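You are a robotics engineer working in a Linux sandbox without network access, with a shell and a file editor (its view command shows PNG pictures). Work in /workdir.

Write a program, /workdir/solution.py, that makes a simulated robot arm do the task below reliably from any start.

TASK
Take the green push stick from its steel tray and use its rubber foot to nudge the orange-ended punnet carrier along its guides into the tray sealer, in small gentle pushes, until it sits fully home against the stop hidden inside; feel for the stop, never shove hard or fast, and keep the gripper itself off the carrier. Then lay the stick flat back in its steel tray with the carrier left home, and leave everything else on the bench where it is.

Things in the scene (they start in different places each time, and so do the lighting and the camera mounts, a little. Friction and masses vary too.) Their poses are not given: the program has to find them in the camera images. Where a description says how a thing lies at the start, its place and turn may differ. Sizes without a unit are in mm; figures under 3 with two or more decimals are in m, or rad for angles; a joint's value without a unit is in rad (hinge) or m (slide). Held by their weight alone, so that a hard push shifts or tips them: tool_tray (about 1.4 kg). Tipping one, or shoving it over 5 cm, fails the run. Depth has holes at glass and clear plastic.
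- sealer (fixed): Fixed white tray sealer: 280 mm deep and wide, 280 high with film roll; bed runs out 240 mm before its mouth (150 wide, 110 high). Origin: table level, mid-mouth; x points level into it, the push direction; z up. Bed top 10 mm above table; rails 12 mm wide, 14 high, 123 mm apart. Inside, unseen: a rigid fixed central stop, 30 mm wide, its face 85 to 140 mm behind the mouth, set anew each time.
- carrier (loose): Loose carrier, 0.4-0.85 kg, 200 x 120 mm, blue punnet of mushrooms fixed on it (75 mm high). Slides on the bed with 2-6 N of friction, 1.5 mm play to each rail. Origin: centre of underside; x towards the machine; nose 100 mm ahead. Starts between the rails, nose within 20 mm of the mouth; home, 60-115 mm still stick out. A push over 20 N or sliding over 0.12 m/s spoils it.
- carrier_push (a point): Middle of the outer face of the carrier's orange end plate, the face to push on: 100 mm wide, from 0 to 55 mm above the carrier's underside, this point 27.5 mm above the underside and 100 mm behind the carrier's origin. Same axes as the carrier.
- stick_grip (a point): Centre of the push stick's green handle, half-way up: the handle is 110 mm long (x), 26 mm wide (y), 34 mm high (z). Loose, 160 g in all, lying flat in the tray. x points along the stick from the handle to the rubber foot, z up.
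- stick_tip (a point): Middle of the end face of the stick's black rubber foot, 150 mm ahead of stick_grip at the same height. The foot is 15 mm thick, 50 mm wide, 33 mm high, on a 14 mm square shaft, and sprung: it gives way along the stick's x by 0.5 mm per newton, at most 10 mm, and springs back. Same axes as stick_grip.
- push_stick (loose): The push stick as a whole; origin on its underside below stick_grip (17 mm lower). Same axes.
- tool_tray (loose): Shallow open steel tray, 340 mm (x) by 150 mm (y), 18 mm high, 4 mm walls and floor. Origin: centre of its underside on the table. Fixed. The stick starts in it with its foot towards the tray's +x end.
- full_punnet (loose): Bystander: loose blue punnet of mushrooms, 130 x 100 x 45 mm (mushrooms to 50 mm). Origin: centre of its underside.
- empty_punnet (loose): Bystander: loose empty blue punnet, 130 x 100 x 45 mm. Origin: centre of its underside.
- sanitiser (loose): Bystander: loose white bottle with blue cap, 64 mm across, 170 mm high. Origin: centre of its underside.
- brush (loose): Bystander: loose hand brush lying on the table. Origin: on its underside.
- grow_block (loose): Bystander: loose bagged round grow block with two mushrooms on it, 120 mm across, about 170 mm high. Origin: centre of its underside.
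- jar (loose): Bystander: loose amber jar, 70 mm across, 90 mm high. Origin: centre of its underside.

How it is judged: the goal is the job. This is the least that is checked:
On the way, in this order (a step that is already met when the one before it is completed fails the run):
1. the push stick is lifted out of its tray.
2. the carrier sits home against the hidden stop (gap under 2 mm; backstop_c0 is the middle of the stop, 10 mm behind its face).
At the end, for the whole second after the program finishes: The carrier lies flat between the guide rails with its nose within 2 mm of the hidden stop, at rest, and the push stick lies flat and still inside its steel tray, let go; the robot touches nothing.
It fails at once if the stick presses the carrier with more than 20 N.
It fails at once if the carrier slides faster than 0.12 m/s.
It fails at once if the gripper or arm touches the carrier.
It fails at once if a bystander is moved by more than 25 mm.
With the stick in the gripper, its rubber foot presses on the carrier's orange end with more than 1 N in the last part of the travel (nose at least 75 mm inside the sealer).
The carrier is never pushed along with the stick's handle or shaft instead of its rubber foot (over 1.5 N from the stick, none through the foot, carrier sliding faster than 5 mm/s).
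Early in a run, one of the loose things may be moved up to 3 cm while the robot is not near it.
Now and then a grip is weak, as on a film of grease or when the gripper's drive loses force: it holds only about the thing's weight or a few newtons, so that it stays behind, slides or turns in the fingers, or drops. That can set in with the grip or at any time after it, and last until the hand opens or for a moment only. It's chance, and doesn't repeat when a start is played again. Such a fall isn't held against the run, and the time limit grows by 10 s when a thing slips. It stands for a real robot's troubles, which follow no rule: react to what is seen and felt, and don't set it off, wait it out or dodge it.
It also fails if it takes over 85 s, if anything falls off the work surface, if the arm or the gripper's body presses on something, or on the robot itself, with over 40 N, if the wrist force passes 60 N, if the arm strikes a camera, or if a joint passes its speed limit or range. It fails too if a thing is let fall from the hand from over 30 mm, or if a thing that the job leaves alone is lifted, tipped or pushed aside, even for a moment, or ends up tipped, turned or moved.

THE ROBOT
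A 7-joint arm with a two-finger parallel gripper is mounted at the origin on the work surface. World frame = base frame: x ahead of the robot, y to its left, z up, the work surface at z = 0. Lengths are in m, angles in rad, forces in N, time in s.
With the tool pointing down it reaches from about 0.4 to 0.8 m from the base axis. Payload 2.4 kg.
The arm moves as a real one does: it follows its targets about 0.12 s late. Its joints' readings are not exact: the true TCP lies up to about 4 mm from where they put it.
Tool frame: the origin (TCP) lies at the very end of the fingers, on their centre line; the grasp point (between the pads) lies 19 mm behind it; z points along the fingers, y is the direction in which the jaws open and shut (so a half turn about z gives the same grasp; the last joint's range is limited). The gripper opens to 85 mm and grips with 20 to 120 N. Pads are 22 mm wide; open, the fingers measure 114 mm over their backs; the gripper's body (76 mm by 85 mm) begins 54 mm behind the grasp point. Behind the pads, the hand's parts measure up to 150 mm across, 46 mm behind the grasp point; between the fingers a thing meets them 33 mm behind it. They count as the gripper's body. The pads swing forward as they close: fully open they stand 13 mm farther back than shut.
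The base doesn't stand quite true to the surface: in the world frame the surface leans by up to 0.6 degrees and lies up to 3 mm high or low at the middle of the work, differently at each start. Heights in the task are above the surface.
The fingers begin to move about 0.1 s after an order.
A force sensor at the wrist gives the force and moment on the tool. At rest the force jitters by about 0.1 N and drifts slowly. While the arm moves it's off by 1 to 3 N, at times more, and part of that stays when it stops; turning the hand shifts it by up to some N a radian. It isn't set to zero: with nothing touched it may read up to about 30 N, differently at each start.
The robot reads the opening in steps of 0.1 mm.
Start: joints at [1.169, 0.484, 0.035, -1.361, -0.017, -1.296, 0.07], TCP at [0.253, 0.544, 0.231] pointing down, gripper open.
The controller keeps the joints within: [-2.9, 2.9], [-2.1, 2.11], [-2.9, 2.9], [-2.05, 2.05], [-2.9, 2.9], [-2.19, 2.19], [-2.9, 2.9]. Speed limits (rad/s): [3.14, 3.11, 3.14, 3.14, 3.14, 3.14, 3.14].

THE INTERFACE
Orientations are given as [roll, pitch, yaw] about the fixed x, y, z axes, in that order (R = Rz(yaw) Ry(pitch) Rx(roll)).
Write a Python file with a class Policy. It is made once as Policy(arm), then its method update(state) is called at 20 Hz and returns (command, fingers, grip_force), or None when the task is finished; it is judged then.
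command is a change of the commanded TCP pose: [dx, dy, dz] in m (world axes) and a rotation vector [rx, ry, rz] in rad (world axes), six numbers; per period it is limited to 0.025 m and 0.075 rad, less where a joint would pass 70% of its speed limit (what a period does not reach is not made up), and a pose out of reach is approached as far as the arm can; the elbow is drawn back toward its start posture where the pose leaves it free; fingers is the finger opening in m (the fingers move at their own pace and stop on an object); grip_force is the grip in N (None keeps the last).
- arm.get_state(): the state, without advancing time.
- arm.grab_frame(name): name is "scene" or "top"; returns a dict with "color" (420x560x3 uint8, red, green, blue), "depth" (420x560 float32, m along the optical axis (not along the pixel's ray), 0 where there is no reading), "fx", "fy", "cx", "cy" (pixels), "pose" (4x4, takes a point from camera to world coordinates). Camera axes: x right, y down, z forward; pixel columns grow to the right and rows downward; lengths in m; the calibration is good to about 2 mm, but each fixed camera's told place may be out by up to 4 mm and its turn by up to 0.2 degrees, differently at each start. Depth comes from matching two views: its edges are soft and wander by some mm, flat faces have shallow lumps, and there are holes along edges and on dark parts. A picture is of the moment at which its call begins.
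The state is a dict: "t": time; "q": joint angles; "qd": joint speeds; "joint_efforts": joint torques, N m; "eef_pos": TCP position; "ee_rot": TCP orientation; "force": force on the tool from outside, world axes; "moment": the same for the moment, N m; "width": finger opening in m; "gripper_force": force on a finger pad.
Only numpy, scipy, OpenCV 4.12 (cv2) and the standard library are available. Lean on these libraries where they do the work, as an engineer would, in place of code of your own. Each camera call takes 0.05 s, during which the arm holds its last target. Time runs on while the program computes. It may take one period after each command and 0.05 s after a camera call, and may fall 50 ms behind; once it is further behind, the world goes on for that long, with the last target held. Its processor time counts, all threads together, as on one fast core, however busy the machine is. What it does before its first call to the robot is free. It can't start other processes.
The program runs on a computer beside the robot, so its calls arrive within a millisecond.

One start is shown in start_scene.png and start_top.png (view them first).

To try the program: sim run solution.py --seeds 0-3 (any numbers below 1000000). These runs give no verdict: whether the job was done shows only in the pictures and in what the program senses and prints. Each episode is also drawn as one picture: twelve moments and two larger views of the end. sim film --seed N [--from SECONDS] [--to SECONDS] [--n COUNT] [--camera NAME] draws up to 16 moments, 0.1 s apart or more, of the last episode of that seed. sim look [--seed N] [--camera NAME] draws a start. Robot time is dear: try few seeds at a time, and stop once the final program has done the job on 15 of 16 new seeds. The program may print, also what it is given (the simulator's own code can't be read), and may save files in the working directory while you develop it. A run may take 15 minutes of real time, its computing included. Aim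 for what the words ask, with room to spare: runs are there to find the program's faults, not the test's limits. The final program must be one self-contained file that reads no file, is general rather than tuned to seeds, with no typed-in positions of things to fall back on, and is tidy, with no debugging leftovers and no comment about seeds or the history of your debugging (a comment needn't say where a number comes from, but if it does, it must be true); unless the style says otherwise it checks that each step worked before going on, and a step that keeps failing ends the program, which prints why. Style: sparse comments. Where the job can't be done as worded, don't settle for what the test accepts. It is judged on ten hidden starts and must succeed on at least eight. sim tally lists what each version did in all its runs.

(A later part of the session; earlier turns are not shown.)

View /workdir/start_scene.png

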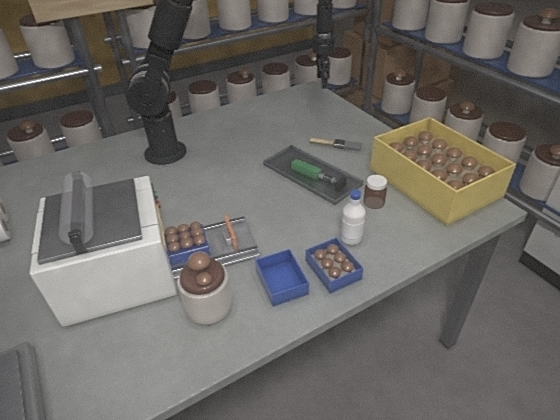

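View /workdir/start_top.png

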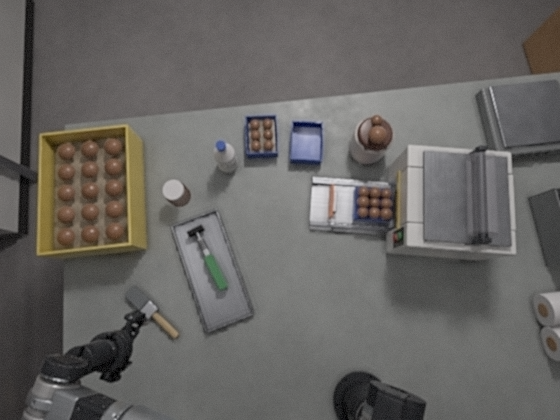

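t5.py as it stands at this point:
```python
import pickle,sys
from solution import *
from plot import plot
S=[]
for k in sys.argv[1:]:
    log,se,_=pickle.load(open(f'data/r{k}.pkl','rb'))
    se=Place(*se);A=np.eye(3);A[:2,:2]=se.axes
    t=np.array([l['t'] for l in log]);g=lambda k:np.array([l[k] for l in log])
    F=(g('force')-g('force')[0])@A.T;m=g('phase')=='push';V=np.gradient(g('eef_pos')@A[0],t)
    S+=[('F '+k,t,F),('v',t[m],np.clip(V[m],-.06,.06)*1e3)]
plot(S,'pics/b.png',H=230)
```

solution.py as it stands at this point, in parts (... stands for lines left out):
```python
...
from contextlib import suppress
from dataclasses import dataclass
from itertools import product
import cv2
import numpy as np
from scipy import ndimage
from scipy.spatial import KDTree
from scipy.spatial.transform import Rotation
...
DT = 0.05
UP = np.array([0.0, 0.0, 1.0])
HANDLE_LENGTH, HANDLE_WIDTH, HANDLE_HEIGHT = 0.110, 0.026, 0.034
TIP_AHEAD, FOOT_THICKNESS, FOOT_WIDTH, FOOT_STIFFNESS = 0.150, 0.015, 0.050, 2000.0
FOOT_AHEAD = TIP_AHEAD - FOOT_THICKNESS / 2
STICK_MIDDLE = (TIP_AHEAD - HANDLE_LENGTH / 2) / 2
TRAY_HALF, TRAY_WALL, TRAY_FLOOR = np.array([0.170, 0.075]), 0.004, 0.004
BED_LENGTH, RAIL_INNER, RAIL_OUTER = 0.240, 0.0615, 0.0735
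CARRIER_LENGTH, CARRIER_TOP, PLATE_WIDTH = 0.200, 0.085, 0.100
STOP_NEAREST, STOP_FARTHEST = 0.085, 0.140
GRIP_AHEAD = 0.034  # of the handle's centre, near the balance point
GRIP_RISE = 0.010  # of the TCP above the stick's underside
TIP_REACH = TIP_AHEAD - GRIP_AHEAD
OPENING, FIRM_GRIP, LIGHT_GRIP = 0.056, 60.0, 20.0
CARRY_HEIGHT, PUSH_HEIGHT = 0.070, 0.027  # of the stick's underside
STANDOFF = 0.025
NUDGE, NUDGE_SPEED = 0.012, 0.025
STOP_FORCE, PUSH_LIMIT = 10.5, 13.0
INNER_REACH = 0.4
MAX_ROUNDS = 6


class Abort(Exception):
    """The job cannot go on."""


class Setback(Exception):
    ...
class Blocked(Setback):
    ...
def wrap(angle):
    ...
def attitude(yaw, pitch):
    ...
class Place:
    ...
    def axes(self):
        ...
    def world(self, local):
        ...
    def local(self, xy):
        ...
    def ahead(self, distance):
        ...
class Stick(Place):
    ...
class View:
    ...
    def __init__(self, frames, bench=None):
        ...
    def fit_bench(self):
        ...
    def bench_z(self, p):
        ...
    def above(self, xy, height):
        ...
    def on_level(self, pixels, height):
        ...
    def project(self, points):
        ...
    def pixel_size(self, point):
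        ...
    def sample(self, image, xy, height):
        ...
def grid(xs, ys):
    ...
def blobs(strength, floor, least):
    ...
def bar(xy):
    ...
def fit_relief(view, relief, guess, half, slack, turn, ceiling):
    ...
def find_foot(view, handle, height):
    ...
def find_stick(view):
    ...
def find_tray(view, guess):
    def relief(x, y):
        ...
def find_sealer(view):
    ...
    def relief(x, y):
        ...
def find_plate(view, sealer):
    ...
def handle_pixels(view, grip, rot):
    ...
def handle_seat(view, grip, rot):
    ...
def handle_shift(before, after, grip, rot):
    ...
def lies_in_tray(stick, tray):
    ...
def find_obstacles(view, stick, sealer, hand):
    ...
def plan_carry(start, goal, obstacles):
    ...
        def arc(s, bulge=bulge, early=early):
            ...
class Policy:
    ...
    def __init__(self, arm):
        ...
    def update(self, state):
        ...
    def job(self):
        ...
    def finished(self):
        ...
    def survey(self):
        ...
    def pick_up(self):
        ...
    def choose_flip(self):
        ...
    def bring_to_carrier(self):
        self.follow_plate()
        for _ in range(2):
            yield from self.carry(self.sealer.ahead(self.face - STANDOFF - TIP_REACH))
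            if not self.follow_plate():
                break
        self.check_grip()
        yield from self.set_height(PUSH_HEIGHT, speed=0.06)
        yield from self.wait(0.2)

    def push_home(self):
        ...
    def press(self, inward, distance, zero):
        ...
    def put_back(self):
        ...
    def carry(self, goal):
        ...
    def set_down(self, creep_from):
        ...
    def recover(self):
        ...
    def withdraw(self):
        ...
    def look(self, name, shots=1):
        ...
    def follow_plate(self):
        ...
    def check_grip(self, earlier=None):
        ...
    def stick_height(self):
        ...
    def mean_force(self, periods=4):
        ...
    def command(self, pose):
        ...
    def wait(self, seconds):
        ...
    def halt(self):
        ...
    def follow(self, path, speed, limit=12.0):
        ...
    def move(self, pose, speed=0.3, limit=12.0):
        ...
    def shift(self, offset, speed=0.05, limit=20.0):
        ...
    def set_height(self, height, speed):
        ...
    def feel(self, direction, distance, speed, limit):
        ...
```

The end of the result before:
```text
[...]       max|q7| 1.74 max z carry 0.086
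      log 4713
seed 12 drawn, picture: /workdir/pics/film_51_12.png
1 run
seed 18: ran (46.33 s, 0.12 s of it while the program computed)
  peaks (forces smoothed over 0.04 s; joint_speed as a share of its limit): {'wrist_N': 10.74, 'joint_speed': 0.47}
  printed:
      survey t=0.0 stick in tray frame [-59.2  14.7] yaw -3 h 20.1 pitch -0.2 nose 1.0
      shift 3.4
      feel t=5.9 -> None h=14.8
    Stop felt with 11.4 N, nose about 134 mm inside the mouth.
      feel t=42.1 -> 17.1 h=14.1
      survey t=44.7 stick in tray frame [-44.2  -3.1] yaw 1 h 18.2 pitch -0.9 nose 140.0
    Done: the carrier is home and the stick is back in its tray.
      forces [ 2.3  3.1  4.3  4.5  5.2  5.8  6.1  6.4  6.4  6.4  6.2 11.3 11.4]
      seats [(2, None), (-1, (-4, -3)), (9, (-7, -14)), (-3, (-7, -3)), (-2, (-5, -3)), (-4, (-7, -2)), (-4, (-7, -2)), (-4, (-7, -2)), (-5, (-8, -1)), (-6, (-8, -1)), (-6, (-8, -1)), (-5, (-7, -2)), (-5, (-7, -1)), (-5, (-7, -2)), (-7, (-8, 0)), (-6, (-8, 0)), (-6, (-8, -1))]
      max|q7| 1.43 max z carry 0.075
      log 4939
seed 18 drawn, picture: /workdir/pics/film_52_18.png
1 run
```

```bash
cd /workdir; python3 t5.py 4713 4939; sim film --seed 18 --from 7 --to 16 --n 6 --camera scene
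```

View /workdir/pics/b.png

View /workdir/pics/film_52_18.png

```text
picture: /workdir/pics/part_2_18.png
```

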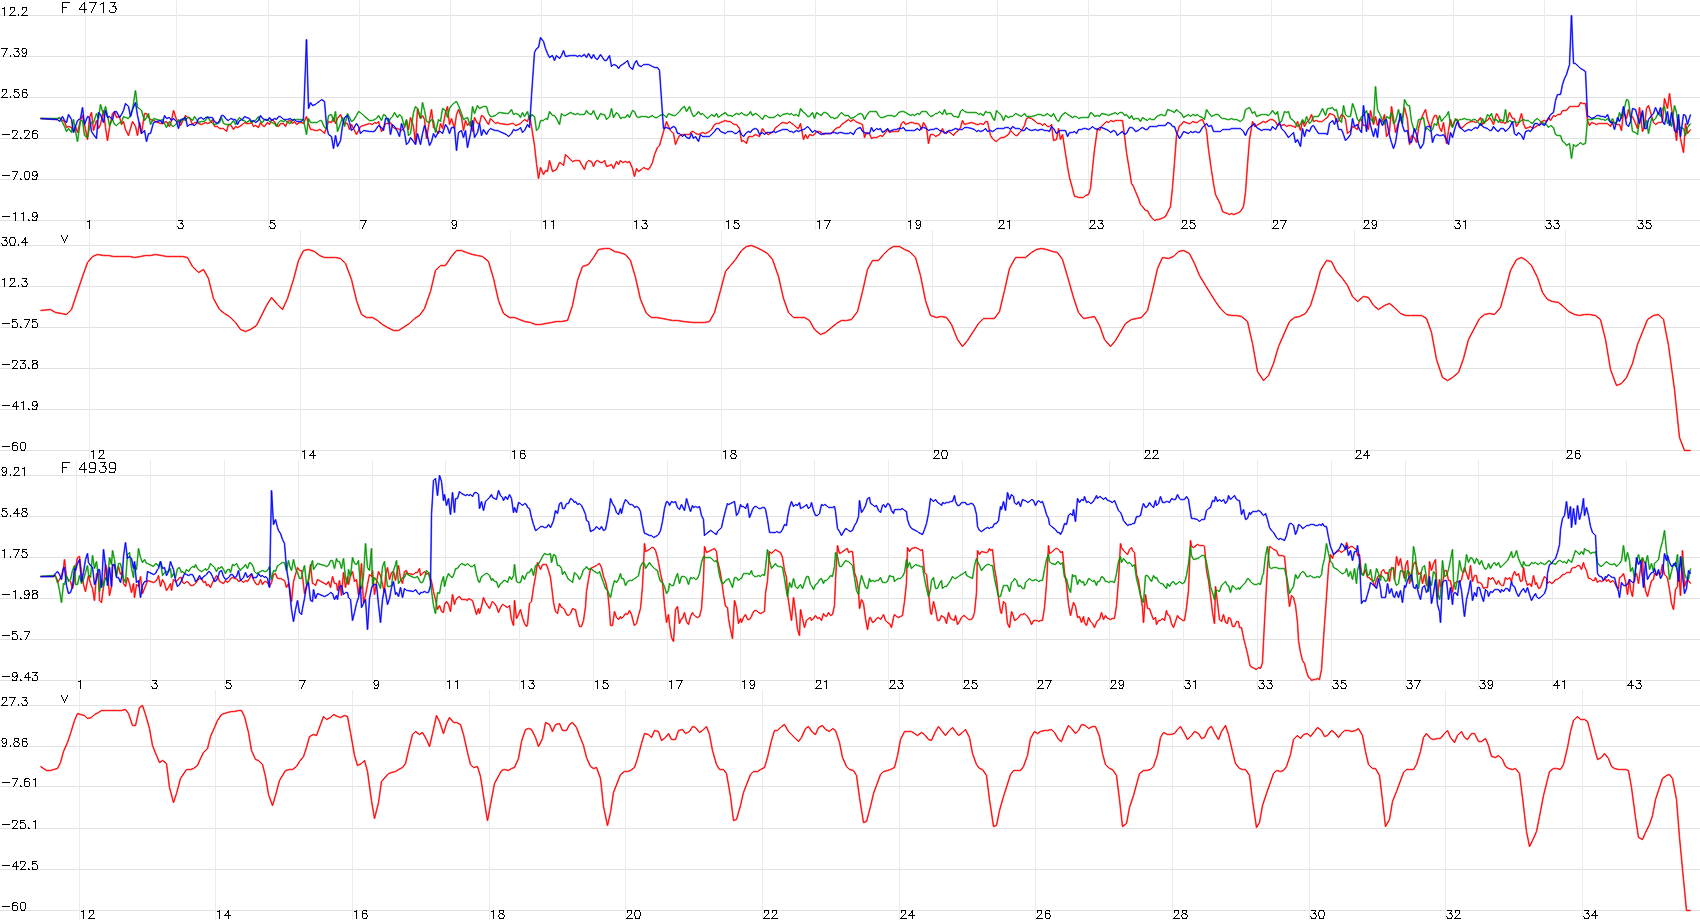

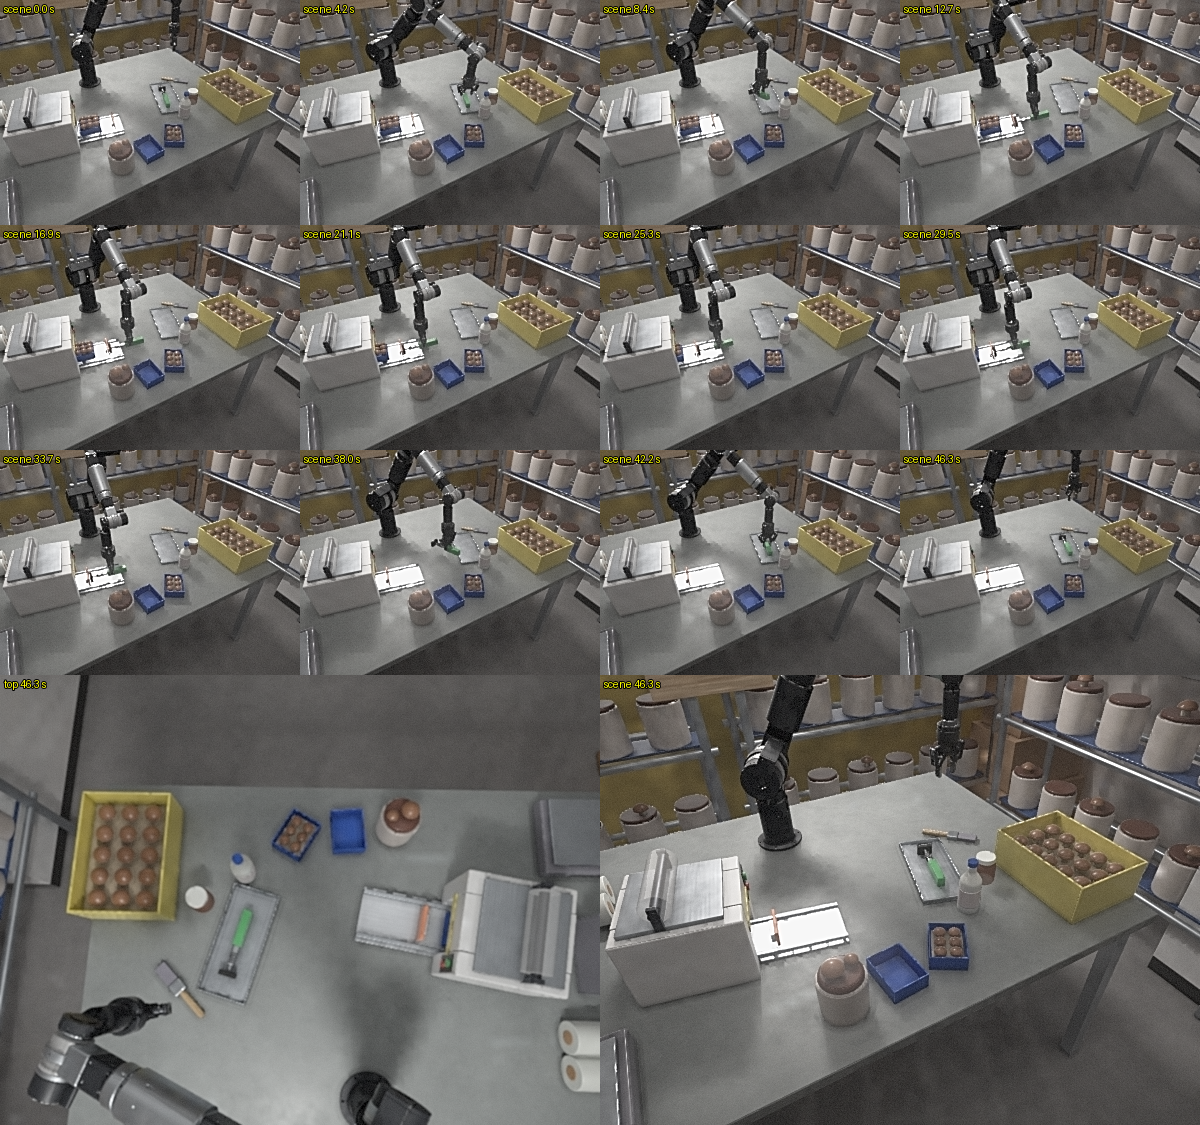

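```bash
cd /workdir; python3 - <<'E'
s=open('solution.py').read()
def rep(a,b):
    global s
    assert s.count(a)==1,a
    s=s.replace(a,b)
rep('''        yield from self.set_height(PUSH_HEIGHT, speed=0.06)
        yield from self.wait(0.2)
''','''        free = yield from self.mean_force(3)
        yield from self.set_height(PUSH_HEIGHT, speed=0.06)
        yield from self.wait(0.15)
        if np.linalg.norm((yield from self.mean_force(3)) - free) > 4.0:
            raise Setback("the stick rests on something at pushing height")
''')
open('solution.py','w').write(s)
E
cat solution.py wrap.txt > fh.py; cat >> fh.py <<'E'
_pu=Policy.pick_up
def pu(s):
    if not s.fired: s.fired=1;s.stick.pitch=-0.33
    yield from _pu(s)
Policy.pick_up=pu
E
sim run fh.py --seeds 18; sed -n '/^class Policy/,$p' solution.py; awk 'length>120' solution.py
```

```text
seed 18: ran (58.49 s, 0.14 s of it while the program computed)
  peaks (forces smoothed over 0.04 s; joint_speed as a share of its limit): {'wrist_N': 15.52, 'joint_speed': 0.47}
  printed:
      survey t=0.0 stick in tray frame [-59.2  14.7] yaw -3 h 20.1 pitch -0.2 nose 1.0
      shift 3.4
      feel t=5.9 -> None h=14.8
    Setback at 11.7 s: the stick rests on something at pushing height.
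      feel t=13.9 -> 17.1 h=14.0
      survey t=17.5 stick in tray frame [-185.   194.7] yaw 96 h 20.7 pitch -1.9 nose 1.1
      shift 0.0
      feel t=23.6 -> None h=5.0
    Stop felt with 11.0 N, nose about 140 mm inside the mouth.
      feel t=54.2 -> 10.5 h=7.5
      survey t=56.9 stick in tray frame [-48.6  -3.2] yaw 1 h 18.9 pitch -0.6 nose 140.3
    Done: the carrier is home and the stick is back in its tray.
      forces [ 1.1  1.1  1.5  0.9  1.   1.4  1.1  1.1  1.3  1.1  1.4  9.7 11. ]
      seats [(2, None), (-1, (-4, -3)), (9, (-7, -14)), (2, (-1, -6)), (2, (-2, -6)), (2, (-1, -6)), (2, (0, -6)), (2, (-1, -6)), (2, (0, -6)), (1, (-1, -5)), (0, (-1, -5)), (0, (-2, -5)), (-1, (-1, -5)), (0, (0, -5)), (-1, (-2, -4)), (-1, (-1, -4)), (0, (0, -4)), (0, (0, -4)), (-2, (-1, -4))]
      max|q7| 1.44 max z carry 0.075
      log 4939
seed 18 drawn, picture: /workdir/pics/film_53_18.png
1 run
class Policy:
    """Runs the job as a generator that yields one command per control period."""

    def __init__(self, arm):
        self.arm = arm
        self.state = arm.get_state()
        self.target = np.r_[self.state["eef_pos"], self.state["ee_rot"][2], 0.0]  # x, y, z, yaw, pitch
        self.lookout = self.target[:3].copy()
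        self.fingers, self.grip_force = OPENING, FIRM_GRIP
        self.held_width = None
        self.flip = 0.0  # the hand's yaw less the stick's
        self.benches = {}
        self.scene = self.top = self.stick = self.tray = self.sealer = self.obstacles = None
        self.face = self.home_face = None
        self.steps = self.job()

    def update(self, state):
        self.state = state
        try:
            return next(self.steps), self.fingers, self.grip_force
        except StopIteration:
            print("Done: the carrier is home and the stick is back in its tray.")
        except Abort as why:
            print(f"Stopped: {why}.")
        return None

    # The job

    def job(self):
        for _ in range(MAX_ROUNDS):
            self.survey()
            if self.finished():
                return
            try:
                yield from self.pick_up()
                if self.home_face is None:
                    yield from self.bring_to_carrier()
                    yield from self.push_home()
                yield from self.put_back()
            except Setback as why:
                print(f"Setback at {self.state['t']:.1f} s: {why}.")
                yield from self.recover()
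            yield from self.withdraw()
        self.survey()
        if not self.finished():
            raise Abort(f"the job is still not done after {MAX_ROUNDS} rounds")

    def finished(self):
        return self.home_face is not None and lies_in_tray(self.stick, self.tray)

    def survey(self):
        for _ in range(3):
            self.scene, self.top = self.look("scene", 2), self.look("top", 3)
            self.stick = find_stick(self.top)
            if self.stick is not None:
                self.tray = find_tray(self.top, self.tray or self.stick.ahead(STICK_MIDDLE)) or self.tray
            self.sealer = self.sealer or find_sealer(self.top)
            self.face = self.sealer and find_plate(self.top, self.sealer)
            found = {"stick": self.stick, "tray": self.tray, "sealer": self.sealer, "carrier": self.face}
            missing = [name for name, thing in found.items() if thing is None]
            if not missing:
                break
        else:
            raise Abort(f"cannot see the {missing[0]}")
        self.target[:3] = self.arm.get_state()["eef_pos"]
        self.obstacles = find_obstacles(self.top, self.stick, self.sealer, self.lookout)
        if self.home_face is not None and self.face < self.home_face - 0.015:
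            print("The carrier is no longer home.")
            self.home_face = None

    def pick_up(self):
        stick = self.stick
        pitch = 0.0 if lies_in_tray(stick, self.tray) else stick.pitch
        rot = attitude(stick.yaw, pitch)
        height = max(stick.height, HANDLE_HEIGHT / 2)
        grip = self.top.above(stick.xy, height) + rot.apply([GRIP_AHEAD, 0, 0])
        tcp = grip + rot.apply([0, 0, GRIP_RISE - HANDLE_HEIGHT / 2])
        back = rot.apply(UP)
        self.flip = self.choose_flip()
        angles = [stick.yaw + self.flip, pitch * np.cos(self.flip)]

        yield from self.move(np.r_[tcp[:2], self.lookout[2], angles], speed=0.4, limit=20.0)
        yield from self.move(np.r_[tcp + 0.10 * back, angles])
        yield from self.wait(0.15)
        if handle_shift(self.scene, self.look("scene", 2), grip, rot) > 0.0065:
            raise Setback("the stick has moved since it was seen")
        yield from self.move(np.r_[tcp + 0.032 * back, angles], speed=0.15)
        short = yield from self.feel(-back, 0.032, speed=0.018, limit=5.0)
        if short is not None:
            if short > 0.010:
                raise Setback("the fingers met something on the way down")
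            yield from self.shift(0.003 * back)

        self.fingers, self.grip_force = 0.0, FIRM_GRIP
        yield from self.wait(0.65)
        width = self.state["width"]
        self.held_width = width
        if not HANDLE_WIDTH - 0.005 < width < HANDLE_WIDTH + 0.004:
            raise Setback(f"the fingers closed to {1000 * width:.0f} mm, not on the handle's sides")
        lifted = self.top.above(tcp[:2], CARRY_HEIGHT + GRIP_RISE)
        # Closing presses the stick down, and the lift takes that force off again.
        yield from self.move(np.r_[lifted, angles[0], 0.0], speed=0.12, limit=40.0)
        yield from self.wait(0.2)
        self.check_grip()

    def choose_flip(self):
        """Of the grasps half a turn apart, the one that keeps the last joint farthest from its limits."""
        places = [self.stick, self.tray]
        if self.home_face is None:
            places.insert(1, self.sealer.ahead(self.face - TIP_REACH))
        twists = np.array([np.arctan2(p.xy[1], p.xy[0]) for p in places]) - np.unwrap([p.yaw for p in places])
        return min(np.pi * np.arange(-3, 4), key=lambda flip: np.abs(twists - flip).max())

    def bring_to_carrier(self):
        self.follow_plate()
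        for _ in range(2):
            yield from self.carry(self.sealer.ahead(self.face - STANDOFF - TIP_REACH))
            if not self.follow_plate():
                break
        self.check_grip()
        free = yield from self.mean_force(3)
        yield from self.set_height(PUSH_HEIGHT, speed=0.06)
        yield from self.wait(0.15)
        if np.linalg.norm((yield from self.mean_force(3)) - free) > 4.0:
            raise Setback("the stick rests on something at pushing height")

    def push_home(self):
        """Nudge until two presses in a row meet firm resistance at the same depth."""
        inward = np.r_[self.sealer.axes[0], self.top.bench[:2] @ self.sealer.axes[0]]
        seat = self.check_grip()
        zero = yield from self.mean_force()
        gap, last_stop = STANDOFF - NUDGE / 2, None
        for _ in range(25):
            force = yield from self.press(inward, gap + NUDGE, zero)
            tip = self.sealer.local(self.state["eef_pos"])[0] + TIP_REACH - force / FOOT_STIFFNESS
            self.face = max(self.face, tip)
            gap = 0.002 + 2 * max(force, 0) / FOOT_STIFFNESS
            yield from self.shift(-gap * inward, speed=0.06)
            yield from self.wait(0.1)
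            seat = self.check_grip(seat)
            zero = zero + np.clip((yield from self.mean_force(3)) - zero, -1.0, 1.0)

            depth = tip + CARRIER_LENGTH
            if depth > STOP_FARTHEST + 0.025:
                raise Setback("no stop was felt within the carrier's travel")
            if force < STOP_FORCE - 1.5:
                last_stop = None
            elif last_stop is None or abs(tip - last_stop) > 0.001:
                last_stop = tip
            elif depth < STOP_NEAREST - 0.015:
                raise Setback("the push is blocked short of the stop")
            else:
                print(f"Stop felt with {force:.1f} N, nose about {1000 * depth:.0f} mm inside the mouth.")
                self.home_face = tip
                yield from self.shift((gap - STANDOFF - 0.005) * inward, speed=0.08)
                return
        raise Setback("the carrier does not come home")

    def press(self, inward, distance, zero):
        """One nudge, slowing so that the force, with the travel still under way, stays below the limit."""
        steps = [0.0] * 3
        for _ in range(round(3.0 / DT)):
            force = (zero - self.state["force"]) @ inward
            if force > STOP_FORCE or sum(steps) >= distance:
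                break
            if np.linalg.norm(self.state["force"] - zero + force * inward) > 10:
                raise Setback("the stick is caught on something")
            room = (PUSH_LIMIT - force) / FOOT_STIFFNESS - sum(steps[-3:])
            steps.append(np.clip(room, 0, NUDGE_SPEED * DT))
            yield from self.command(self.target + np.r_[steps[-1] * inward, 0, 0])
        yield from self.wait(0.15)
        return (zero - (yield from self.mean_force(2))) @ inward

    def put_back(self):
        yield from self.carry(self.tray.ahead(GRIP_AHEAD - STICK_MIDDLE))
        yield from self.set_down(TRAY_FLOOR + 0.016)

    def carry(self, goal):
        start = Place(self.target[:2].copy(), self.target[3] - self.flip)
        outline = self.sealer.world(grid(self.face + np.arange(0.005, CARRIER_LENGTH, 0.015),
                                         np.linspace(-0.06, 0.06, 7)).reshape(-1, 2))
        carrier = np.c_[outline, np.tile([CARRIER_TOP, 0.015], (len(outline), 1))]
        arc, height = plan_carry(start, goal, np.r_[self.obstacles, carrier])
        yield from self.set_height(height, speed=0.12)
        yield from self.follow(
            lambda s: np.r_[self.top.above(arc(s).xy, height + GRIP_RISE), arc(s).yaw + self.flip, 0.0], speed=0.22)
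        yield from self.wait(0.2)

    def set_down(self, creep_from):
        """Lower the stick until it bears weight, and let go. A light grip lets a tilted stick settle level."""
        if self.stick_height() > creep_from:
            with suppress(Blocked):
                yield from self.set_height(creep_from, speed=0.06)
        self.grip_force = LIGHT_GRIP
        yield from self.feel(-UP, self.stick_height() + 0.003, speed=0.011, limit=6.0)
        self.held_width, self.fingers = None, OPENING
        yield from self.wait(0.5)
        if self.state["width"] < OPENING - 0.01:
            raise Abort("the fingers do not open")

    def recover(self):
        """Set the stick down where it is, clear of the carrier, if the fingers still have any of it."""
        while self.held_width is not None:
            self.held_width = None
            yield from self.wait(0.3)
            if self.state["width"] < 0.005:
                return
            self.held_width = self.state["width"]
            with suppress(Setback):
                x, y = self.sealer.local(self.target)
                if abs(y) < 0.03 and x + TIP_REACH > self.face - STANDOFF / 2:
                    with suppress(Blocked):
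                        yield from self.shift(np.r_[-STANDOFF * self.sealer.axes[0], 0], speed=0.06)
                yield from self.set_down(0.034)

    def withdraw(self):
        pose = self.target.copy()
        pose[2] = max(pose[2], self.lookout[2])
        try:
            yield from self.move(pose, limit=25.0)
            self.fingers = OPENING
            swing = np.arctan2(self.lookout[1], self.lookout[0]) - np.arctan2(pose[1], pose[0])
            yield from self.move(np.r_[self.lookout, pose[3] + swing, 0.0], speed=0.45, limit=25.0)
        except Blocked as why:
            raise Abort(f"{why} while withdrawing") from why
        yield from self.wait(0.1)

    # Sensing

    def look(self, name, shots=1):
        view = View([self.arm.grab_frame(name) for _ in range(shots)], self.benches.get(name))
        self.benches[name] = view.bench
        return view

    def follow_plate(self):
        """Update the push face's place if it is in sight and has moved; say whether it has."""
        face = find_plate(self.look("top"), self.sealer)
        moved = face is not None and 0.006 < abs(face - self.face) < 0.04
        if moved:
            self.face = face
        return moved

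    def check_grip(self, earlier=None):
        """Check by camera that the handle sits in the fingers as taken, and as at an earlier check."""
        rot = attitude(self.target[3] - self.flip, 0.0)
        grip = self.state["eef_pos"] + (HANDLE_HEIGHT / 2 - GRIP_RISE) * UP
        for name in ("scene", "top"):
            stray, tail = handle_seat(self.look(name), grip, rot)
            if stray > 0.020:
                raise Setback(f"the handle is {1000 * stray:.0f} mm out of place in the fingers")
            if tail is not None:
                back, aside = tail - (earlier or {}).get(name, tail)
                if back > 0.006 or abs(aside) > 0.008:
                    raise Setback("the stick slips in the fingers")
                return {name: tail}
        return {}

    def stick_height(self):
        return self.target[2] - self.top.bench_z(self.target) - GRIP_RISE

    def mean_force(self, periods=4):
        readings = []
        for _ in range(periods):
            yield from self.command(self.target)
            readings.append(self.state["force"])
        return np.mean(readings, axis=0)

    # Motion

    def command(self, pose):
        turn = attitude(*pose[3:]) * attitude(*self.target[3:]).inv()
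        step = np.r_[pose[:3] - self.target[:3], turn.as_rotvec()]
        self.target = np.array(pose)
        yield step
        if self.held_width is not None and abs(self.state["width"] - self.held_width) > 0.004:
            raise Setback("the handle has left the fingers")

    def wait(self, seconds):
        for _ in range(round(seconds / DT)):
            yield from self.command(self.target)

    def halt(self):
        """Take back the travel that the arm has not made yet."""
        pose = self.target.copy()
        pose[:3] += np.clip(self.state["eef_pos"] - pose[:3], -0.014, 0.014)
        yield from self.command(pose)
        yield from self.wait(0.2)

    def follow(self, path, speed, limit=12.0):
        """Ease along path(0..1), stopping on a sudden change of force."""
        rates = np.diff([path(s) for s in np.linspace(0, 1, 11)], axis=0) * 10
        seconds = np.pi / 2 * max(np.linalg.norm(rates[:, :3], axis=1).max() / speed, np.abs(rates[:, 3:]).max() / 1.3)
        if seconds < 1e-3:
            return
        level = self.state["force"]
        for phase in np.linspace(0, np.pi, max(int(np.ceil(seconds / DT)), 4) + 1)[1:]:
            yield from self.command(path((1 - np.cos(phase)) / 2))
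            if np.linalg.norm(self.state["force"] - level) > limit:
                yield from self.halt()
                raise Blocked("something is in the way")
            level = level + 0.04 * (self.state["force"] - level)
        if np.linalg.norm(self.state["eef_pos"] - self.target[:3]) > 0.03:
            raise Abort("the arm cannot reach its target")

    def move(self, pose, speed=0.3, limit=12.0):
        start = self.target.copy()
        yield from self.follow(lambda s: start + s * (pose - start), speed, limit)

    def shift(self, offset, speed=0.05, limit=20.0):
        yield from self.move(self.target + np.r_[offset, 0, 0], speed, limit)

    def set_height(self, height, speed):
        yield from self.shift((height - self.stick_height()) * UP, speed, limit=12.0)

    def feel(self, direction, distance, speed, limit):
        """Creep until something pushes back; return the distance still to go then, or None if nothing did."""
        yield from self.wait(0.1)
        zero = yield from self.mean_force(3)
        start = self.target.copy()
        for gone in np.linspace(0, distance, max(int(np.ceil(distance / speed / DT)), 1) + 1)[1:]:
            yield from self.command(start + np.r_[gone * direction, 0, 0])
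            if (zero - self.state["force"]) @ direction > limit:
                yield from self.halt()
                return distance - (self.target - start)[:3] @ direction
        yield from self.wait(0.1)
        return None
```

```bash
cd /workdir; python3 - <<'E'
s=open('solution.py').read()
def rep(a,b):
    global s
    assert s.count(a)==1,a
    s=s.replace(a,b)
rep('''        seconds = np.pi / 2 * max(np.linalg.norm(rates[:, :3], axis=1).max() / speed, np.abs(rates[:, 3:]).max() / 1.3)
        if seconds < 1e-3:
            return
''','''        length, turn = np.linalg.norm(rates[:, :3], axis=1).max(), np.abs(rates[:, 3:]).max()
        if max(length, turn) < 1e-4:
            return
        seconds = np.pi / 2 * max(length / speed, turn / TURN_SPEED, np.sqrt(2 * length / ACCELERATION))
''')
rep('self.target[:3]) > 0.03:','self.target[:3]) > 0.045:')
rep('INNER_REACH = 0.4\n','INNER_REACH, TURN_SPEED, ACCELERATION = 0.4, 1.3, 1.2\n')
open('solution.py','w').write(s)
E
sim run solution.py --seeds 100-107
```

```text
seed 100: ran (41.85 s, 0.1 s of it while the program computed)
  peaks (forces smoothed over 0.04 s; joint_speed as a share of its limit): {'wrist_N': 10.97, 'joint_speed': 0.2}
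  printed:
    Stop felt with 11.3 N, nose about 126 mm inside the mouth.
    Done: the carrier is home and the stick is back in its tray.
seed 101: ran (36.4 s, 0.1 s of it while the program computed)
  peaks (forces smoothed over 0.04 s; joint_speed as a share of its limit): {'wrist_N': 11.37, 'joint_speed': 0.32}
  printed:
    Stop felt with 11.0 N, nose about 97 mm inside the mouth.
    Done: the carrier is home and the stick is back in its tray.
seed 102: ran (37.34 s, 0.19 s of it while the program computed)
  peaks (forces smoothed over 0.04 s; joint_speed as a share of its limit): {'wrist_N': 16.35, 'joint_speed': 0.47}
  printed:
    Stop felt with 11.3 N, nose about 117 mm inside the mouth.
    Done: the carrier is home and the stick is back in its tray.
seed 103: ran (42.2 s, 0.2 s of it while the program computed)
  peaks (forces smoothed over 0.04 s; joint_speed as a share of its limit): {'wrist_N': 11.61, 'joint_speed': 0.31}
  printed:
    Stop felt with 11.1 N, nose about 134 mm inside the mouth.
    Done: the carrier is home and the stick is back in its tray.
seed 104: ran (37.74 s, 0.09 s of it while the program computed)
  peaks (forces smoothed over 0.04 s; joint_speed as a share of its limit): {'wrist_N': 11.39, 'joint_speed': 0.28}
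  printed:
    Stop felt with 11.4 N, nose about 103 mm inside the mouth.
    Done: the carrier is home and the stick is back in its tray.
seed 105: ran (39.58 s, 0.07 s of it while the program computed)
  peaks (forces smoothed over 0.04 s; joint_speed as a share of its limit): {'wrist_N': 10.81, 'joint_speed': 0.35}
  printed:
    Stop felt with 11.1 N, nose about 114 mm inside the mouth.
    Done: the carrier is home and the stick is back in its tray.
seed 106: ran (42.32 s, 0.12 s of it while the program computed)
  peaks (forces smoothed over 0.04 s; joint_speed as a share of its limit): {'wrist_N': 11.35, 'joint_speed': 0.29}
  printed:
    Stop felt with 11.2 N, nose about 117 mm inside the mouth.
    Done: the carrier is home and the stick is back in its tray.
seed 107: ran (35.78 s, 0.18 s of it while the program computed)
  peaks (forces smoothed over 0.04 s; joint_speed as a share of its limit): {'wrist_N': 12.57, 'joint_speed': 0.29}
  printed:
    Stop felt with 11.4 N, nose about 96 mm inside the mouth.
    Done: the carrier is home and the stick is back in its tray.
seed 100 drawn, picture: /workdir/pics/film_61_100.png
seed 101 drawn, picture: /workdir/pics/film_61_101.png
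seed 102 drawn, picture: /workdir/pics/film_61_102.png
seed 103 drawn, picture: /workdir/pics/film_61_103.png
seed 104 drawn, picture: /workdir/pics/film_61_104.png
seed 105 drawn, picture: /workdir/pics/film_61_105.png
seed 106 drawn, picture: /workdir/pics/film_61_106.png
seed 107 drawn, picture: /workdir/pics/film_61_107.png
8 run
```

```bash
cd /workdir; sim run solution.py --seeds 108-115 | grep -v drawn; python3 - <<'E'
import cv2,glob,numpy as np
for k,rng in enumerate((range(100,108),range(108,116))):
    t=[]
    for s in rng:
        im=cv2.imread(sorted(glob.glob(f'pics/film_*_{s}.png'))[-1])
        a=cv2.resize(im[40:205,20:280],None,fx=1.6,fy=1.6); b=cv2.resize(im[675+450-370:675+450-40,600+40:600+560],(a.shape[1],a.shape[0]),interpolation=cv2.INTER_AREA)
        x=np.hstack([a,b]);cv2.putText(x,str(s),(5,20),0,.7,(0,255,255),2);t.append(x)
    cv2.imwrite(f'pics/fin{k}.png',np.vstack([np.hstack(t[i:i+2]) for i in range(0,8,2)]))
E
```

View /workdir/pics/fin0.png

View /workdir/pics/fin1.png

```text
seed 108: ran (38.04 s, 0.19 s of it while the program computed)
  peaks (forces smoothed over 0.04 s; joint_speed as a share of its limit): {'wrist_N': 11.69, 'joint_speed': 0.32}
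  printed:
    Stop felt with 11.3 N, nose about 94 mm inside the mouth.
    Done: the carrier is home and the stick is back in its tray.
seed 109: ran (39.28 s, 0.08 s of it while the program computed)
  peaks (forces smoothed over 0.04 s; joint_speed as a share of its limit): {'wrist_N': 11.68, 'joint_speed': 0.3}
  printed:
    Stop felt with 11.8 N, nose about 106 mm inside the mouth.
    Done: the carrier is home and the stick is back in its tray.
seed 110: ran (57.5 s, 0.1 s of it while the program computed)
  peaks (forces smoothed over 0.04 s; joint_speed as a share of its limit): {'wrist_N': 18.11, 'joint_speed': 0.26}
  printed:
    Setback at 7.2 s: the handle has left the fingers.
    Setback at 16.3 s: the handle has left the fingers.
    Stop felt with 10.9 N, nose about 87 mm inside the mouth.
    Done: the carrier is home and the stick is back in its tray.
seed 111: ran (42.08 s, 0.08 s of it while the program computed)
  peaks (forces smoothed over 0.04 s; joint_speed as a share of its limit): {'wrist_N': 11.12, 'joint_speed': 0.27}
  printed:
    Stop felt with 11.1 N, nose about 120 mm inside the mouth.
    Done: the carrier is home and the stick is back in its tray.
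seed 112: ran (37.98 s, 0.07 s of it while the program computed)
  peaks (forces smoothed over 0.04 s; joint_speed as a share of its limit): {'wrist_N': 11.15, 'joint_speed': 0.28}
  printed:
    Stop felt with 11.3 N, nose about 91 mm inside the mouth.
    Done: the carrier is home and the stick is back in its tray.
seed 113: ran (41.78 s, 0.07 s of it while the program computed)
  peaks (forces smoothed over 0.04 s; joint_speed as a share of its limit): {'wrist_N': 13.18, 'joint_speed': 0.27}
  printed:
    Stop felt with 11.0 N, nose about 115 mm inside the mouth.
    Done: the carrier is home and the stick is back in its tray.
seed 114: ran (37.74 s, 0.09 s of it while the program computed)
  peaks (forces smoothed over 0.04 s; joint_speed as a share of its limit): {'wrist_N': 10.95, 'joint_speed': 0.28}
  printed:
    Stop felt with 11.0 N, nose about 102 mm inside the mouth.
    Done: the carrier is home and the stick is back in its tray.
seed 115: ran (37.48 s, 0.12 s of it while the program computed)
  peaks (forces smoothed over 0.04 s; joint_speed as a share of its limit): {'wrist_N': 10.93, 'joint_speed': 0.3}
  printed:
    Stop felt with 10.8 N, nose about 89 mm inside the mouth.
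    Done: the carrier is home and the stick is back in its tray.
8 run
```

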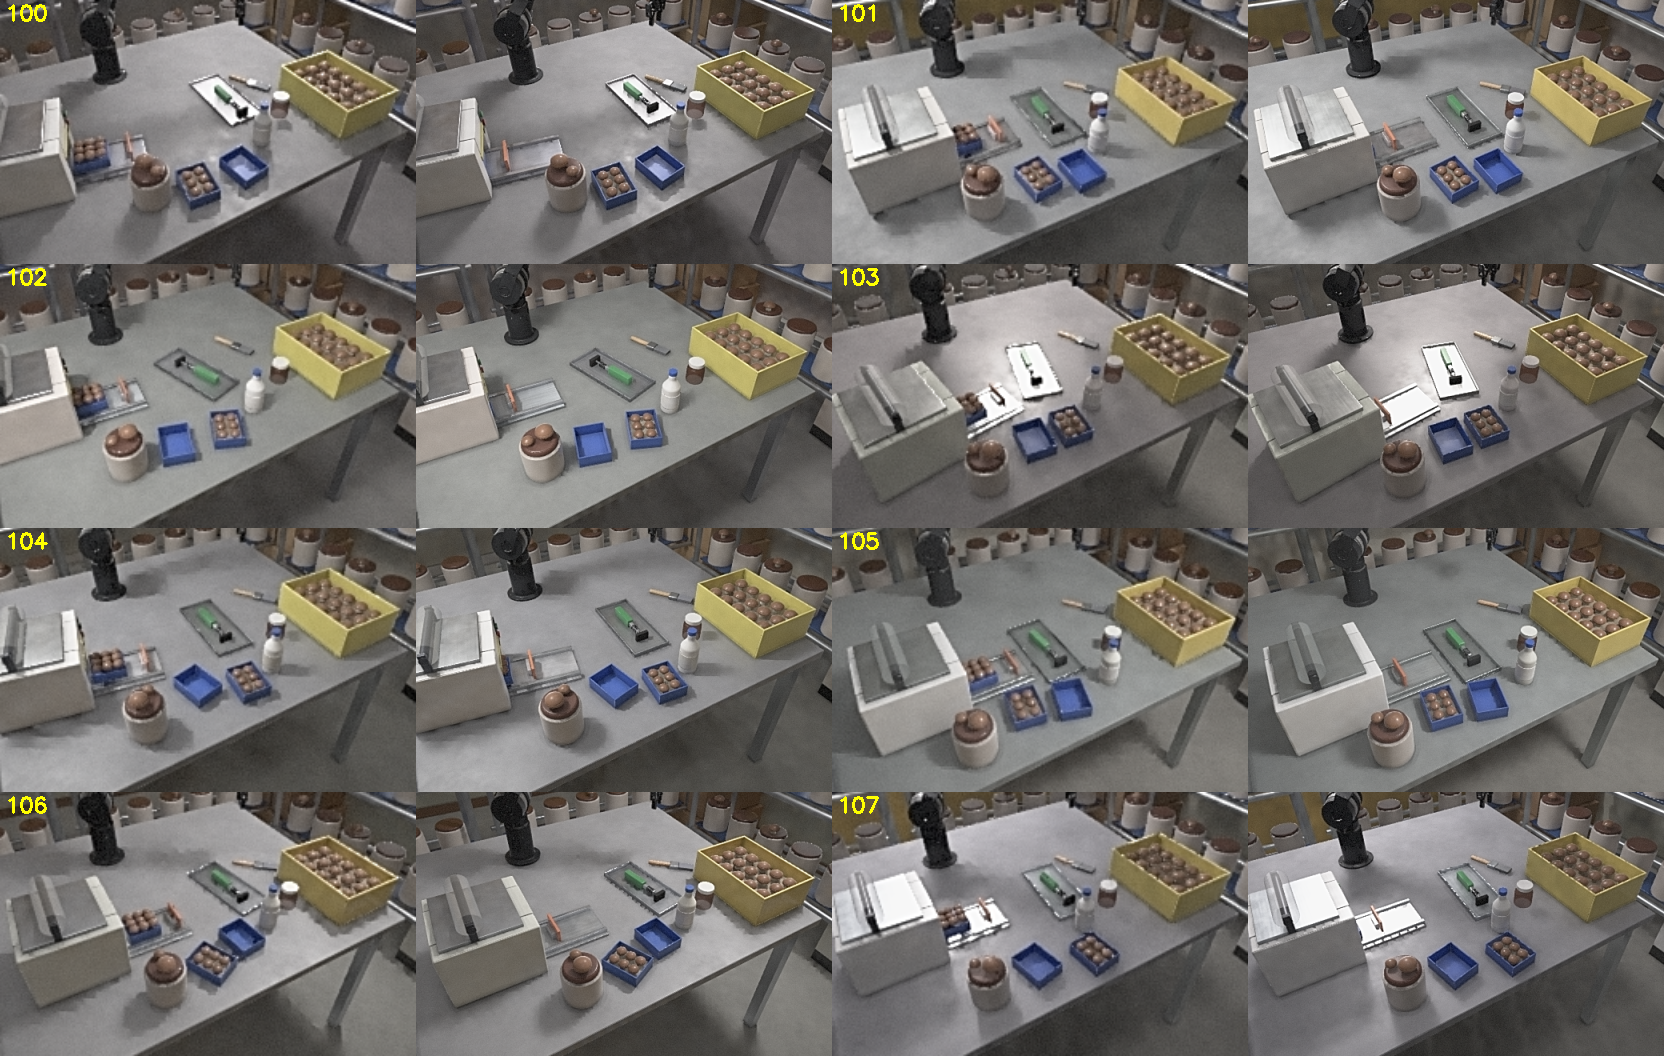

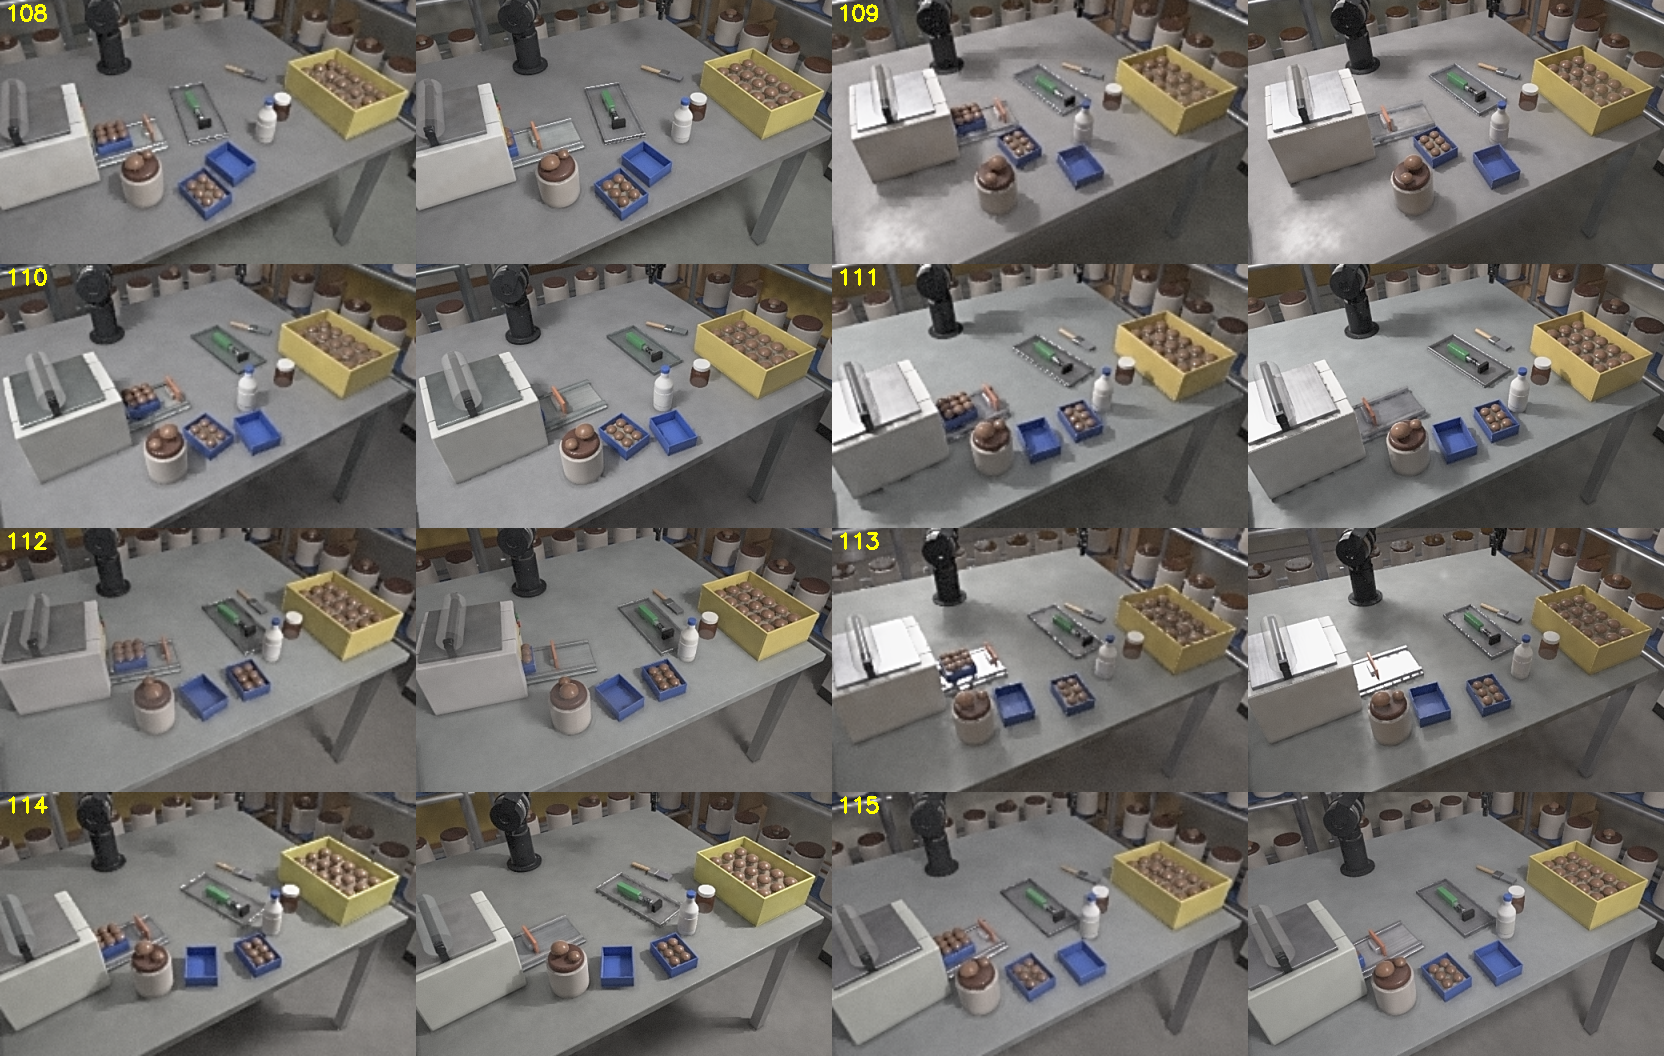

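```bash
cd /workdir; sim film --seed 110 --from 6 --to 17 --n 16 --camera scene | tee /tmp/o; cp $(awk '{print $2}' /tmp/o) pics/a.png; sim tally | tail -30; grep -nE 'open\(|pickle|seed' solution.py; python3 -m pyflakes solution.py 2>&1 | head -3; rm -f dev.py f[a-h].py exp.py
```

View /workdir/pics/a.png

```text
picture: /workdir/pics/part_3_110.png
versions 1-6: 17 runs
version 7, fd.py: 1 runs, on seeds 7; peak wrist force 11 N, highest fall 50 mm, largest shift of a thing to be left alone 0 mm
version 8, fb.py: 1 runs, on seeds 8; peak wrist force 14 N, highest fall 0 mm, largest shift of a thing to be left alone 0 mm
version 9, fe.py: 1 runs, on seeds 9; peak wrist force 15 N, highest fall 0 mm, largest shift of a thing to be left alone 0 mm
version 10, ff.py: 1 runs, on seeds 10; peak wrist force 12 N, highest fall 21 mm, largest shift of a thing to be left alone 0 mm
version 11, fg.py: 1 runs, on seeds 11; peak wrist force 16 N, highest fall 0 mm, largest shift of a thing to be left alone 0 mm
version 12, cap.py: 24 runs, on seeds 8-31; peak wrist force 0 N, highest fall 0 mm, largest shift of a thing to be left alone 0 mm
version 13, dev.py: 2 runs, on seeds 26-27; peak wrist force 17 N, highest fall 0 mm, largest shift of a thing to be left alone 0 mm
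version 14, fg.py: 1 runs, on seeds 11; peak wrist force 11 N, highest fall 7 mm, largest shift of a thing to be left alone 0 mm
version 15, fe.py: 1 runs, on seeds 9; peak wrist force 18 N, highest fall 0 mm, largest shift of a thing to be left alone 0 mm
version 16, fh.py: 2 runs, on seeds 12,18; peak wrist force 11 N, highest fall 0 mm, largest shift of a thing to be left alone 0 mm
version 17, fh.py: 1 runs, on seeds 18; peak wrist force 16 N, highest fall 0 mm, largest shift of a thing to be left alone 0 mm
version 18, solution.py as it stands: 16 runs, on seeds 100-115; peak wrist force 18 N, highest fall 26 mm, largest shift of a thing to be left alone 0 mm
```

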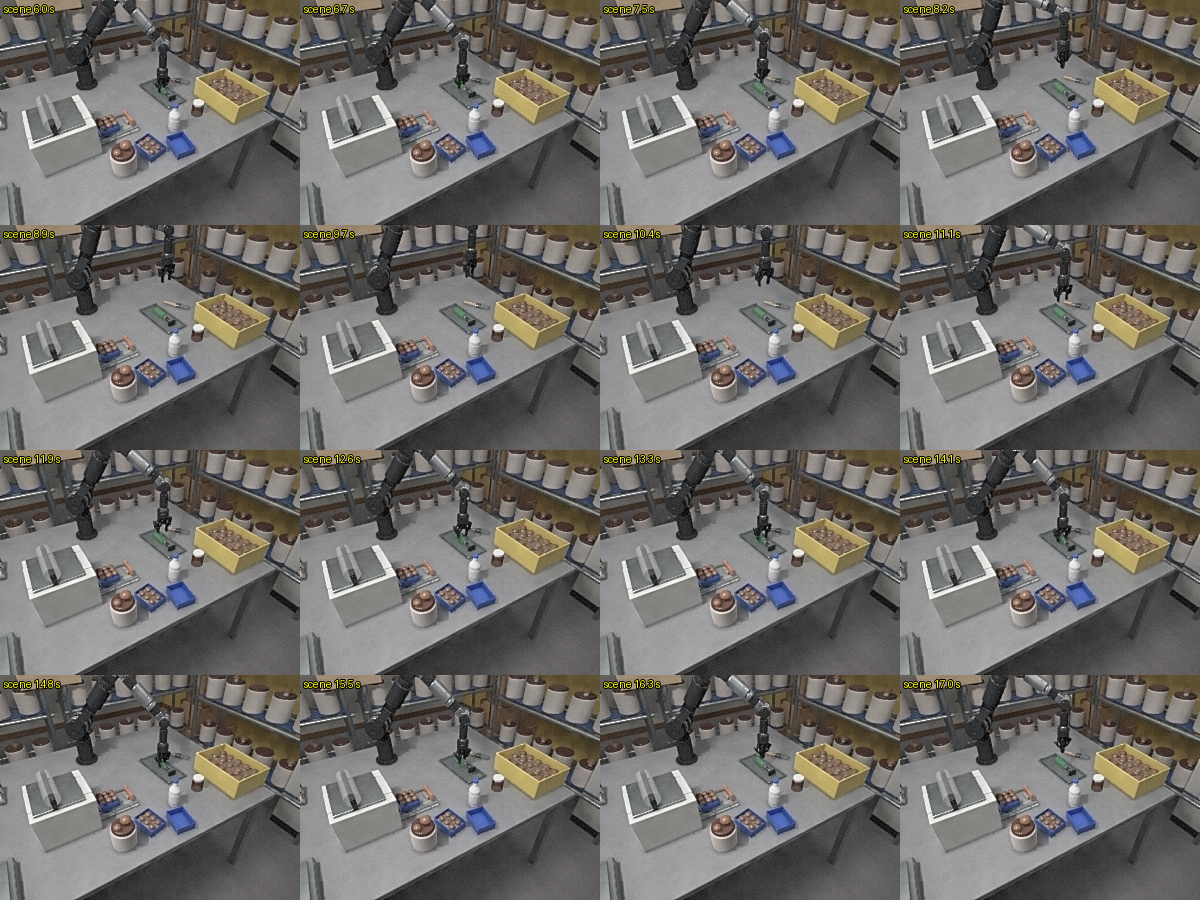

